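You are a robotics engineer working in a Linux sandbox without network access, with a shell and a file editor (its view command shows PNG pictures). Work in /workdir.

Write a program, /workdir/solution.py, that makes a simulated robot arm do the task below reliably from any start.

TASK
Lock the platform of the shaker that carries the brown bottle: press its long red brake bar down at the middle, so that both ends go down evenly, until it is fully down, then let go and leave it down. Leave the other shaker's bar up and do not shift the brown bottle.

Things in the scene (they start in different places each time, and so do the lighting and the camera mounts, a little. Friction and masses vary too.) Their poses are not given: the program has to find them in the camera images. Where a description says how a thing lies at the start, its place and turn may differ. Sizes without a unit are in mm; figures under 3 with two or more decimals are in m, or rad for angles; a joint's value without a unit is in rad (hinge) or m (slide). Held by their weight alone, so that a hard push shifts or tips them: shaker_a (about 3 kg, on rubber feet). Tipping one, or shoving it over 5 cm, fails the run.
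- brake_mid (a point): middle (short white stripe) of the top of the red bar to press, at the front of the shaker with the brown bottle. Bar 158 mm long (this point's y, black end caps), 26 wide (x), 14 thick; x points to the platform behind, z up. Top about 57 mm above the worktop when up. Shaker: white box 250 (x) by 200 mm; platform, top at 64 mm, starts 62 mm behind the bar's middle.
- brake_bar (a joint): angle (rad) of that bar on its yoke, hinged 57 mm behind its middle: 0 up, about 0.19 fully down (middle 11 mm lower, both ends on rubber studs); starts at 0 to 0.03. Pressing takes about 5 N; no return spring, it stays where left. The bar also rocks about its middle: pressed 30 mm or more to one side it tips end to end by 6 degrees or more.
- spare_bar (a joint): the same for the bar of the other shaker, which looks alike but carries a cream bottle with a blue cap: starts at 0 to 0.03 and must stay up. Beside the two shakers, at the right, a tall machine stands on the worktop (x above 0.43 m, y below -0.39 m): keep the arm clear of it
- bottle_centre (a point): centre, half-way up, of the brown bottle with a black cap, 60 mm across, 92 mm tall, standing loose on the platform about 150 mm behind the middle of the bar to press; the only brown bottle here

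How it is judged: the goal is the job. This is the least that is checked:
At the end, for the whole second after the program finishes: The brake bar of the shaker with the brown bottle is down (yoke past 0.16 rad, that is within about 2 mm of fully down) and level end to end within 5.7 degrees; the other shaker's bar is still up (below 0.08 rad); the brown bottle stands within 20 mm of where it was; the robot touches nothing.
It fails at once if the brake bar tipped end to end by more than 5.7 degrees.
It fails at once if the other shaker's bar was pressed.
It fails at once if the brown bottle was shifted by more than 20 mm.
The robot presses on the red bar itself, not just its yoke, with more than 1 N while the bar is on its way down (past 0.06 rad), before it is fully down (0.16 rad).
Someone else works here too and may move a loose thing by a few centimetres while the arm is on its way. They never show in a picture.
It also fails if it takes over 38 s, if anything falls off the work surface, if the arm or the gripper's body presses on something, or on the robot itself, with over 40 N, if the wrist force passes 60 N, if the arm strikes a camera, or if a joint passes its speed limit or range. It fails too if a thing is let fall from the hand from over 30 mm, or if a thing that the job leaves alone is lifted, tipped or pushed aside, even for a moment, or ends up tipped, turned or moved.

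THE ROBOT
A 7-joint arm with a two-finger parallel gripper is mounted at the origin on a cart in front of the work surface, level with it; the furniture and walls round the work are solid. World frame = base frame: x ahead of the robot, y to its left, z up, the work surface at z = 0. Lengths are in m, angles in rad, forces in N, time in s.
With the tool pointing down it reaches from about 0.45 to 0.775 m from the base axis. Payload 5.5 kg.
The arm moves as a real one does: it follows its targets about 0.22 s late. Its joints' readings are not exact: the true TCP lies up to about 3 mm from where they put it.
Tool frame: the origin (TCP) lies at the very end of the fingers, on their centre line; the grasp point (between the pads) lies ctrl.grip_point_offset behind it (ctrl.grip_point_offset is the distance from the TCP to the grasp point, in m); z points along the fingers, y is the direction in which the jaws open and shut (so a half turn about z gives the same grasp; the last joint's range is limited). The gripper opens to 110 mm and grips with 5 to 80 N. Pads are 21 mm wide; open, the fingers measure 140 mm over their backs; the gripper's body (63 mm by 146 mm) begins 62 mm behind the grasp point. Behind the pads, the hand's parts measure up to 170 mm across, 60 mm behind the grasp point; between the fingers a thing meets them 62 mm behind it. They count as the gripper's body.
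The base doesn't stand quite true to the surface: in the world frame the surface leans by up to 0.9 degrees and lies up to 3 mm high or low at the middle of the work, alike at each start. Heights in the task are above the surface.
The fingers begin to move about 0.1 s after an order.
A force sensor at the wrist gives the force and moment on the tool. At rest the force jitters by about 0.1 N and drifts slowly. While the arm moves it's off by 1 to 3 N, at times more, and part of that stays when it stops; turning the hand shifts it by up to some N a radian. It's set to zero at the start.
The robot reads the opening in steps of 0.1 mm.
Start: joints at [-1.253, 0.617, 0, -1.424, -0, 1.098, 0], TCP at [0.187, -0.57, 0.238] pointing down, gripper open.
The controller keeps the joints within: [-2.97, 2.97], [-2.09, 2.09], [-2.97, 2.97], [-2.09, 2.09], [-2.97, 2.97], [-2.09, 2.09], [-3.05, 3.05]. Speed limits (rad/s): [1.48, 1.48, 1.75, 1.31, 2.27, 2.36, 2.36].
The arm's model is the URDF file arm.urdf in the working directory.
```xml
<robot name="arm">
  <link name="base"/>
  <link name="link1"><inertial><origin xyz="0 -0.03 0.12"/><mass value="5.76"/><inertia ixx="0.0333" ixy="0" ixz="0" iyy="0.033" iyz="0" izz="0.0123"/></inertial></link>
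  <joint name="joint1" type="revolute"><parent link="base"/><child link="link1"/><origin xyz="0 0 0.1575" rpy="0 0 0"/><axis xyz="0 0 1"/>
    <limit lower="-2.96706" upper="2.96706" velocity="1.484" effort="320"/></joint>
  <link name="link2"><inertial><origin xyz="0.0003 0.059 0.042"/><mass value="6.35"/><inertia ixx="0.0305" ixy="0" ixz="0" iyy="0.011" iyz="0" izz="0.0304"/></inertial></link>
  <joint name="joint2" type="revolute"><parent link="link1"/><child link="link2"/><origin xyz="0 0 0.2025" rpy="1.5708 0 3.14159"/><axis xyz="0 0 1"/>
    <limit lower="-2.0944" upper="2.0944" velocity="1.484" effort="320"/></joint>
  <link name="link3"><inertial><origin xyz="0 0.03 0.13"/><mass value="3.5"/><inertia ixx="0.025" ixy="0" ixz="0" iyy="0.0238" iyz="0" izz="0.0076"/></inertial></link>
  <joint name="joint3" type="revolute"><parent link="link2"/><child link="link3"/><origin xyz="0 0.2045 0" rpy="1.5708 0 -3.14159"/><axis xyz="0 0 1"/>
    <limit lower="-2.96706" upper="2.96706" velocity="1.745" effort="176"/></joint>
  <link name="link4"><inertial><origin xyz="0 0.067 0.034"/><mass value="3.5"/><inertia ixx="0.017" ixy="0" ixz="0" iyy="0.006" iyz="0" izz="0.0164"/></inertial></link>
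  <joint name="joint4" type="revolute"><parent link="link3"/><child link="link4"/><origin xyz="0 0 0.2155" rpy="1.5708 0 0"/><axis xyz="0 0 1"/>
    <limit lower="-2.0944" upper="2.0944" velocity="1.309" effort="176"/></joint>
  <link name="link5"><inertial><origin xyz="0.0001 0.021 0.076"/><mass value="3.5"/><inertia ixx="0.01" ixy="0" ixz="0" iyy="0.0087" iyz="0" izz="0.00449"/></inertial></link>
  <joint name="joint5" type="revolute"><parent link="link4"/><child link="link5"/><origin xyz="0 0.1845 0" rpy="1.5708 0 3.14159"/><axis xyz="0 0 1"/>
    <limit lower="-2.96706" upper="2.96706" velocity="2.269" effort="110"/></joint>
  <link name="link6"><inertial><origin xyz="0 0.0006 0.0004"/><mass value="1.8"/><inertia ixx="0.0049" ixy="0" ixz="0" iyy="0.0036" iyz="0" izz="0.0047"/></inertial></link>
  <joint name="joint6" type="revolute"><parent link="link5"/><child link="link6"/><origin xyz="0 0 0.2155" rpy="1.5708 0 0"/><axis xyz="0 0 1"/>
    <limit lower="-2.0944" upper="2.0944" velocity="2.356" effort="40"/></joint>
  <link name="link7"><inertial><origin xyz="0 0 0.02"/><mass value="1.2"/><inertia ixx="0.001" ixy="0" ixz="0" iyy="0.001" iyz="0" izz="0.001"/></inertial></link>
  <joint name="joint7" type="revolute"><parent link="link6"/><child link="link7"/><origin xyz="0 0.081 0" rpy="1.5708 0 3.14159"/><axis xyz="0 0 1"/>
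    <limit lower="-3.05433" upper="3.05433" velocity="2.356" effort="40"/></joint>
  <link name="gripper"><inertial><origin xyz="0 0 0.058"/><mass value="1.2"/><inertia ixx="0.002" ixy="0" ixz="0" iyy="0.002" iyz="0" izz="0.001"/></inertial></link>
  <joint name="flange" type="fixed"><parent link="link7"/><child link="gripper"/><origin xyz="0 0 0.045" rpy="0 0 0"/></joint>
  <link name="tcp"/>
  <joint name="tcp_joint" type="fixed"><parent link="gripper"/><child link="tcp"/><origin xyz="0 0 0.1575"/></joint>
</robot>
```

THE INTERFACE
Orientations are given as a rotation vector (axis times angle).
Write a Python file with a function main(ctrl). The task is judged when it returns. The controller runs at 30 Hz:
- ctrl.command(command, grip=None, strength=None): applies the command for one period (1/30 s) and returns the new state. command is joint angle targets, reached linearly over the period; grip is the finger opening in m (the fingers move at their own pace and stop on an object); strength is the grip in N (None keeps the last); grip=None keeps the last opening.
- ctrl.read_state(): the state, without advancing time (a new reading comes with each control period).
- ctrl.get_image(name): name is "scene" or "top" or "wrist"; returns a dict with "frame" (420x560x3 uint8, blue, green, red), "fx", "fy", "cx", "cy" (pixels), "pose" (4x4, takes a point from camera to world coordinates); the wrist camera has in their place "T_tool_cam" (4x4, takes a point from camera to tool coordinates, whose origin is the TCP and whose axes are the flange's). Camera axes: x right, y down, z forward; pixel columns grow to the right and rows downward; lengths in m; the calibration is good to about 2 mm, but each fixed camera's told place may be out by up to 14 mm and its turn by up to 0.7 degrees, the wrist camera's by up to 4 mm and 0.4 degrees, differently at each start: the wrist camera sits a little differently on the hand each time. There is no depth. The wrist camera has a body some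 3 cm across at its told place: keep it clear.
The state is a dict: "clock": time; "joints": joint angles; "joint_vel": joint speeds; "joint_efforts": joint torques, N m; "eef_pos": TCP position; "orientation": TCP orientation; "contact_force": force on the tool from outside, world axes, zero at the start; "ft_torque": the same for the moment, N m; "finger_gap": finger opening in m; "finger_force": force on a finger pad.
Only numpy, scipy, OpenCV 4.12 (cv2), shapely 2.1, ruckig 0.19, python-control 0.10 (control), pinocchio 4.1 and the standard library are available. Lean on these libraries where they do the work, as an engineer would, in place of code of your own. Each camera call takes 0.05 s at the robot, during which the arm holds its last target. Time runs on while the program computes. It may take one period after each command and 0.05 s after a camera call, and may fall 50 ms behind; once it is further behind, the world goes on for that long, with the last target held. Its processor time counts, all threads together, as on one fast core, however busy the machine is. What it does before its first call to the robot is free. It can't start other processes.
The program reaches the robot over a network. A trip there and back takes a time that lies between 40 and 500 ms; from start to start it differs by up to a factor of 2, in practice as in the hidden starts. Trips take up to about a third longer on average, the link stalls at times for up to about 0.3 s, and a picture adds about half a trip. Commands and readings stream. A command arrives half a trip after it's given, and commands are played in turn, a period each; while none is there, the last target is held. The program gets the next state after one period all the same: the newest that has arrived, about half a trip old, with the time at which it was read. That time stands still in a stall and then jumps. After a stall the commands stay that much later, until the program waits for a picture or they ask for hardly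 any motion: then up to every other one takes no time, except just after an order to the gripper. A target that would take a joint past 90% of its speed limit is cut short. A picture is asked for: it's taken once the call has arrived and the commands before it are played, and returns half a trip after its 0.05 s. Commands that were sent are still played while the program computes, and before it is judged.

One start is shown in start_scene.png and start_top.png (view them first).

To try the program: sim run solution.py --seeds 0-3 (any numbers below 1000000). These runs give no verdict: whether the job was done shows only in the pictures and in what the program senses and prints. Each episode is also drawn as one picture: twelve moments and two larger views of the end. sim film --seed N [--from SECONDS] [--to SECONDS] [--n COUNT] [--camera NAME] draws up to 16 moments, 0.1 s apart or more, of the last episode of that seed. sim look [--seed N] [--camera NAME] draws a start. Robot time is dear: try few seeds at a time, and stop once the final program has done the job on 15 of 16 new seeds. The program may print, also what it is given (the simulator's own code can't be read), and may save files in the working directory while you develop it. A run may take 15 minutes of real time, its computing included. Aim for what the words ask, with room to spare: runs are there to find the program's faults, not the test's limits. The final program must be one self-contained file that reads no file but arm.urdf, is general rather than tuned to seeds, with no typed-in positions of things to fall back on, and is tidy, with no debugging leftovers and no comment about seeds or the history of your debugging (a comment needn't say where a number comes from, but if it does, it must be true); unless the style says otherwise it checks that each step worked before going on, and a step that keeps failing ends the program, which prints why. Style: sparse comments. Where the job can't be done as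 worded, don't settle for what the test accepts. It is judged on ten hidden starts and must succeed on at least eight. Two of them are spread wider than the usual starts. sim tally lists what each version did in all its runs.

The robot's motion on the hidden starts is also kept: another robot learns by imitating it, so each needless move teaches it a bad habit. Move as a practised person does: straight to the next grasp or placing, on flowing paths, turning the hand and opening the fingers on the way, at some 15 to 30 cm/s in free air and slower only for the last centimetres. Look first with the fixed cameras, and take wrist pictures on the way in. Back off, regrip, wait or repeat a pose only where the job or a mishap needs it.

View /workdir/start_scene.png

View /workdir/start_top.png

```bash
cd /workdir; ls -la; sim --help; sim run --help; sim look --help; sim film --help; nproc; python -V
```

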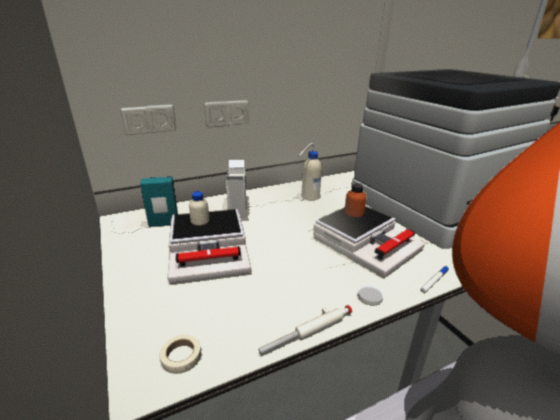

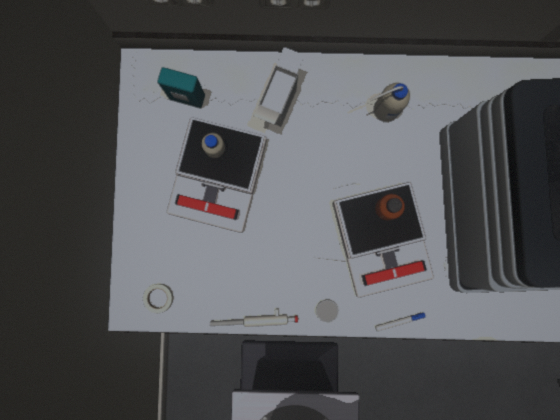

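```text
total 652
drwxr-xr-x  3 agent agent   4096 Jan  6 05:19 .
drwxr-xr-x 23 root  root    4096 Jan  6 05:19 ..
-rw-r--r--  1 agent agent   3287 Jan  1  1970 arm.urdf
drwxr-xr-x  2 agent agent   4096 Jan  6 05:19 pics
-rw-r--r--  1 agent agent 353165 Jan  1  1970 start_scene.png
-rw-r--r--  1 agent agent 292206 Jan  1  1970 start_top.png
usage: sim [-h] {run,look,film,tally} ...

positional arguments:
  {run,look,film,tally}

options:
  -h, --help            show this help message and exit
usage: sim run [-h] [--seeds SEEDS] [--film] program

positional arguments:
  program

options:
  -h, --help     show this help message and exit
  --seeds SEEDS
  --film
usage: sim look [-h] [--seed SEED] [--camera CAMERA]

options:
  -h, --help       show this help message and exit
  --seed SEED
  --camera CAMERA
usage: sim film [-h] [--seed SEED] [--from START] [--to STOP] [--n N]
                [--camera CAMERA]

options:
  -h, --help       show this help message and exit
  --seed SEED
  --from START
  --to STOP
  --n N
  --camera CAMERA
4
Python 3.13.15
```

```bash
cd /workdir; for s in 1 2 3 4 5 6; do sim look --seed $s --camera top; done; sim look --seed 1 --camera wrist;  sim look --seed 1; ls pics
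```

```text
picture: /workdir/pics/look_1.png
picture: /workdir/pics/look_2.png
picture: /workdir/pics/look_3.png
picture: /workdir/pics/look_4.png
picture: /workdir/pics/look_5.png
picture: /workdir/pics/look_6.png
picture: /workdir/pics/look_7.png
picture: /workdir/pics/look_8.png
look_1.png
look_2.png
look_3.png
look_4.png
look_5.png
look_6.png
look_7.png
look_8.png
```

```bash
cd /workdir; python -c "
import cv2,numpy as np
im=[cv2.imread(f'pics/look_{i}.png') for i in range(1,9)]
print([i.shape for i in im])
im=[cv2.resize(i,(560,420)) for i in im]+[np.zeros((420,560,3),np.uint8)]
cv2.imwrite('m.png',np.vstack([np.hstack(im[i:i+3]) for i in (0,3,6)]))"
```

View /workdir/m.png

```text
[(420, 560, 3), (420, 560, 3), (420, 560, 3), (420, 560, 3), (420, 560, 3), (420, 560, 3), (420, 560, 3), (420, 560, 3)]
```

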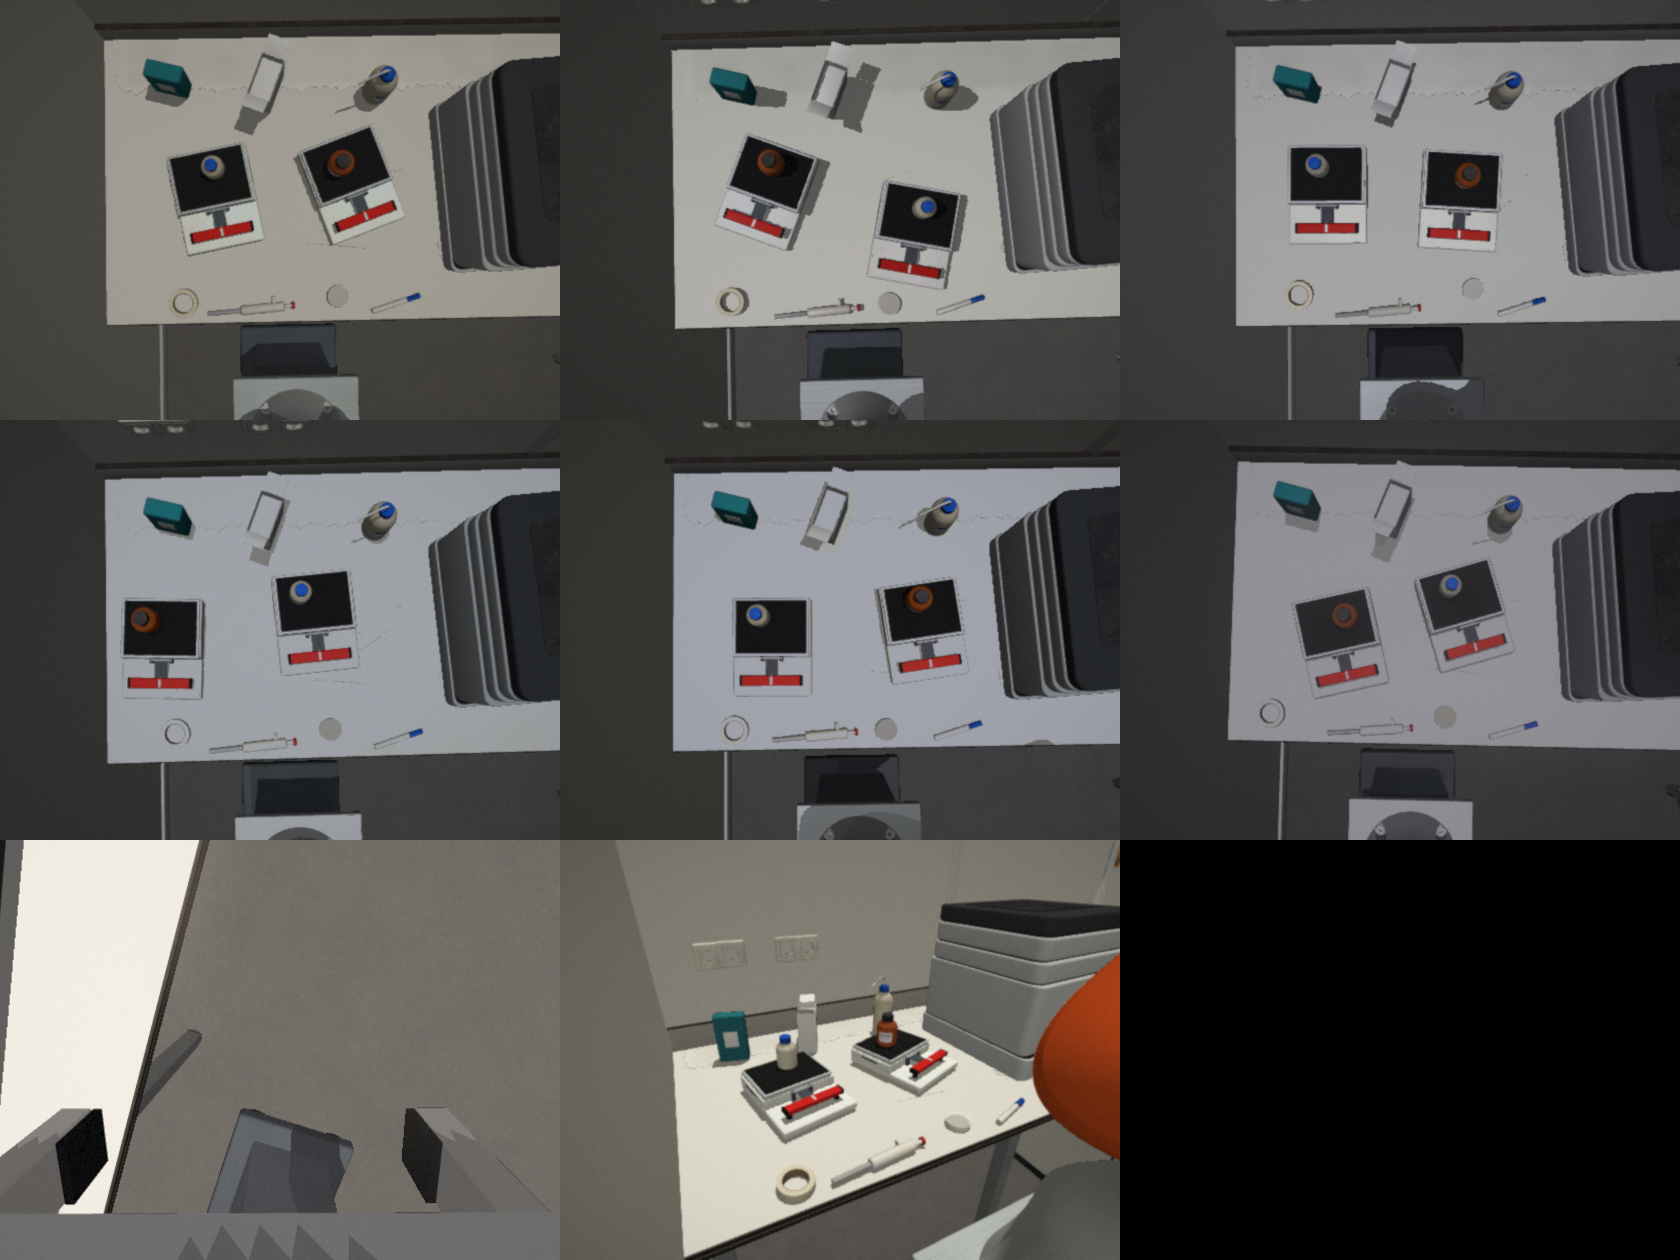

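```bash
cd /workdir; mkdir -p d; cat > probe.py <<'E'
import numpy as np, pickle, time
def main(ctrl):
    np.set_printoptions(precision=4,suppress=True)
    s=ctrl.read_state(); print(s, ctrl.grip_point_offset)
    o={}
    for n in ('top','scene','wrist'):
        o[n]=ctrl.get_image(n); print(n,{k:v for k,v in o[n].items() if k!='frame'}, ctrl.read_state()['clock'])
    pickle.dump(o,open('d/probe_%d.pkl'%time.time_ns(),'wb'))
    for i in range(10):
        s=ctrl.command(s['joints'] if i==0 else q) ; q=s['joints'] if i==0 else q; print(s['clock'],s['contact_force'])
E
sim run probe.py --seeds 1; ls d
```

```text
seed 1: ran (2.17 s)
  peaks (forces smoothed over 0.04 s; joint_speed as a share of its limit): {'wrist_N': 0.02, 'joint_speed': 0.0}
  printed:
    {'clock': 0.0, 'joints': array([-1.253 ,  0.6173,  0.    , -1.4244,  0.    ,  1.0983, -0.    ]), 'joint_vel': array([-0.0012,  0.0001,  0.0014,  0.0014,  0.0009,  0.001 ,  0.0006]), 'joint_efforts': array([  0.4738, -59.8233,  -0.213 ,  24.9727,  -0.5961,  -0.0523,
             0.0074]), 'eef_pos': array([ 0.1875, -0.57  ,  0.2375]), 'orientation': array([ 1.8412,  2.5439, -0.0015]), 'contact_force': array([0., 0., 0.]), 'ft_torque': array([ 0.0028, -0.0064,  0.0019]), 'finger_force': 0.0, 'finger_gap': 0.11055000000000001} 0.0125
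    top {'fx': 554.965449860215, 'fy': 554.965449860215, 'cx': 276.7836921140455, 'cy': 213.24954272025687, 'pose': array([[-0.0191, -0.9996,  0.0194,  0.5313],
           [-0.9998,  0.0192,  0.0069,  0.0475],
           [-0.0072, -0.0193, -0.9998,  1.4202],
           [ 0.    ,  0.    ,  0.    ,  1.    ]])} 0.1167
    scene {'fx': 340.97588108832196, 'fy': 340.97588108832196, 'cx': 283.5845275312615, 'cy': 212.6592570607762, 'pose': array([[-0.4213, -0.4377,  0.7943, -0.083 ],
           [-0.9069,  0.2144, -0.3628,  0.3778],
           [-0.0115, -0.8732, -0.4872,  0.5262],
           [ 0.    ,  0.    ,  0.    ,  1.    ]])} 0.2833
    wrist {'fx': 407.5304330635961, 'fy': 407.5304330635961, 'cx': 277.28987601635066, 'cy': 211.7553208977178, 'T_tool_cam': array([[-0.    ,  0.9639,  0.2664, -0.0681],
           [-1.    ,  0.    , -0.0002, -0.0056],
           [-0.0002, -0.2664,  0.9639, -0.1373],
           [ 0.    ,  0.    ,  0.    ,  1.    ]])} 0.45
    0.475 [-0.0284  0.0042 -0.01  ]
    0.5167 [-0.1677  0.0616 -0.0428]
    0.55 [-0.0465  0.012   0.175 ]
    0.5833 [-0.0511  0.0342 -0.0287]
    0.6167 [-0.0105 -0.0243  0.0299]
    0.65 [ 0.0004  0.059  -0.0006]
    0.6833 [ 0.1004  0.1646 -0.0514]
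    0.7167 [-0.0554 -0.0237  0.0274]
    0.75 [-0.0364  0.1581 -0.1057]
    0.775 [-0.0536  0.0151 -0.1345]
seed 1 drawn, picture: /workdir/pics/film_1_1.png
1 run
probe_1799212895979291382.pkl
```

```bash
cd /workdir; python -c "
import cv2,numpy as np,pickle,glob
o=pickle.load(open(glob.glob('d/probe*')[0],'rb'))
ims=[]
for n in ('top','scene'):
    c=o[n]; im=cv2.resize(c['frame'],None,fx=2,fy=2,interpolation=cv2.INTER_CUBIC)
    def P(p):
        q=np.linalg.inv(c['pose'])@np.r_[p,1]; return (int(2*(c['fx']*q[0]/q[2]+c['cx'])),int(2*(c['fy']*q[1]/q[2]+c['cy'])))
    for z in (0,.2,.4):
        cv2.line(im,P([.43,-.39,z]),P([.8,-.39,z]),(0,255,0));cv2.line(im,P([.43,-.39,z]),P([.43,-.7,z]),(0,255,0))
    ims.append(im)
cv2.imwrite('m.png',np.vstack(ims))
f=o['top']['frame'];h=cv2.cvtColor(f,cv2.COLOR_BGR2HSV)
print(f[228:238,208],h[228:238,208],h[163,325:358],f[163,325:358])
"
```

View /workdir/m.png

```text
[[159 170 171]
 [110 118 145]
 [ 40  44 144]
 [ 22  27 156]
 [ 24  28 157]
 [ 25  28 156]
 [ 22  26 156]
 [ 21  29 156]
 [ 17  22 153]
 [ 23  28 155]] [[ 28  18 171]
 [  7  62 145]
 [  1 184 144]
 [  1 219 156]
 [  1 216 157]
 [  1 214 156]
 [  1 219 156]
 [  2 221 156]
 [  1 227 153]
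 [  1 217 155]] [[ 10  77  10]
 [  9 134  19]
 [ 12 164  42]
 [ 11 168  53]
 [ 11 193  58]
 [ 11 220  72]
 [ 10 206  78]
 [ 11 202  82]
 [ 10 199  82]
 [ 11 218  68]
 [ 12 235  50]
 [  6 132  27]
 [  0   0  29]
 [150   7  37]
 [150   6  44]
 [ 15  22  46]
 [  0  12  44]
 [  0  17  44]
 [  0  16  47]
 [ 30   6  44]
 [165  11  45]
 [  0   6  43]
 [165  22  46]
 [  0  17  46]
 [  9  53  48]
 [  8 150  78]
 [ 11 194  92]
 [ 10 198  98]
 [ 11 193  94]
 [ 10 177  62]
 [ 13 102  30]
 [ 60  12  21]
 [120  12  21]] [[ 7  8 10]
 [ 9 12 19]
 [15 26 42]
 [18 31 53]
 [14 30 58]
 [10 33 72]
 [15 36 78]
 [17 41 82]
 [18 40 82]
 [10 31 68]
 [ 4 22 50]
 [13 16 27]
 [29 29 29]
 [37 36 37]
 [44 43 44]
 [42 44 46]
 [42 42 44]
 [41 41 44]
 [44 44 47]
 [43 44 44]
 [44 43 45]
 [42 42 43]
 [44 42 46]
 [43 43 46]
 [38 41 48]
 [32 45 78]
 [22 48 92]
 [22 47 98]
 [23 48 94]
 [19 33 62]
 [18 23 30]
 [20 21 20]
 [21 20 20]]
```

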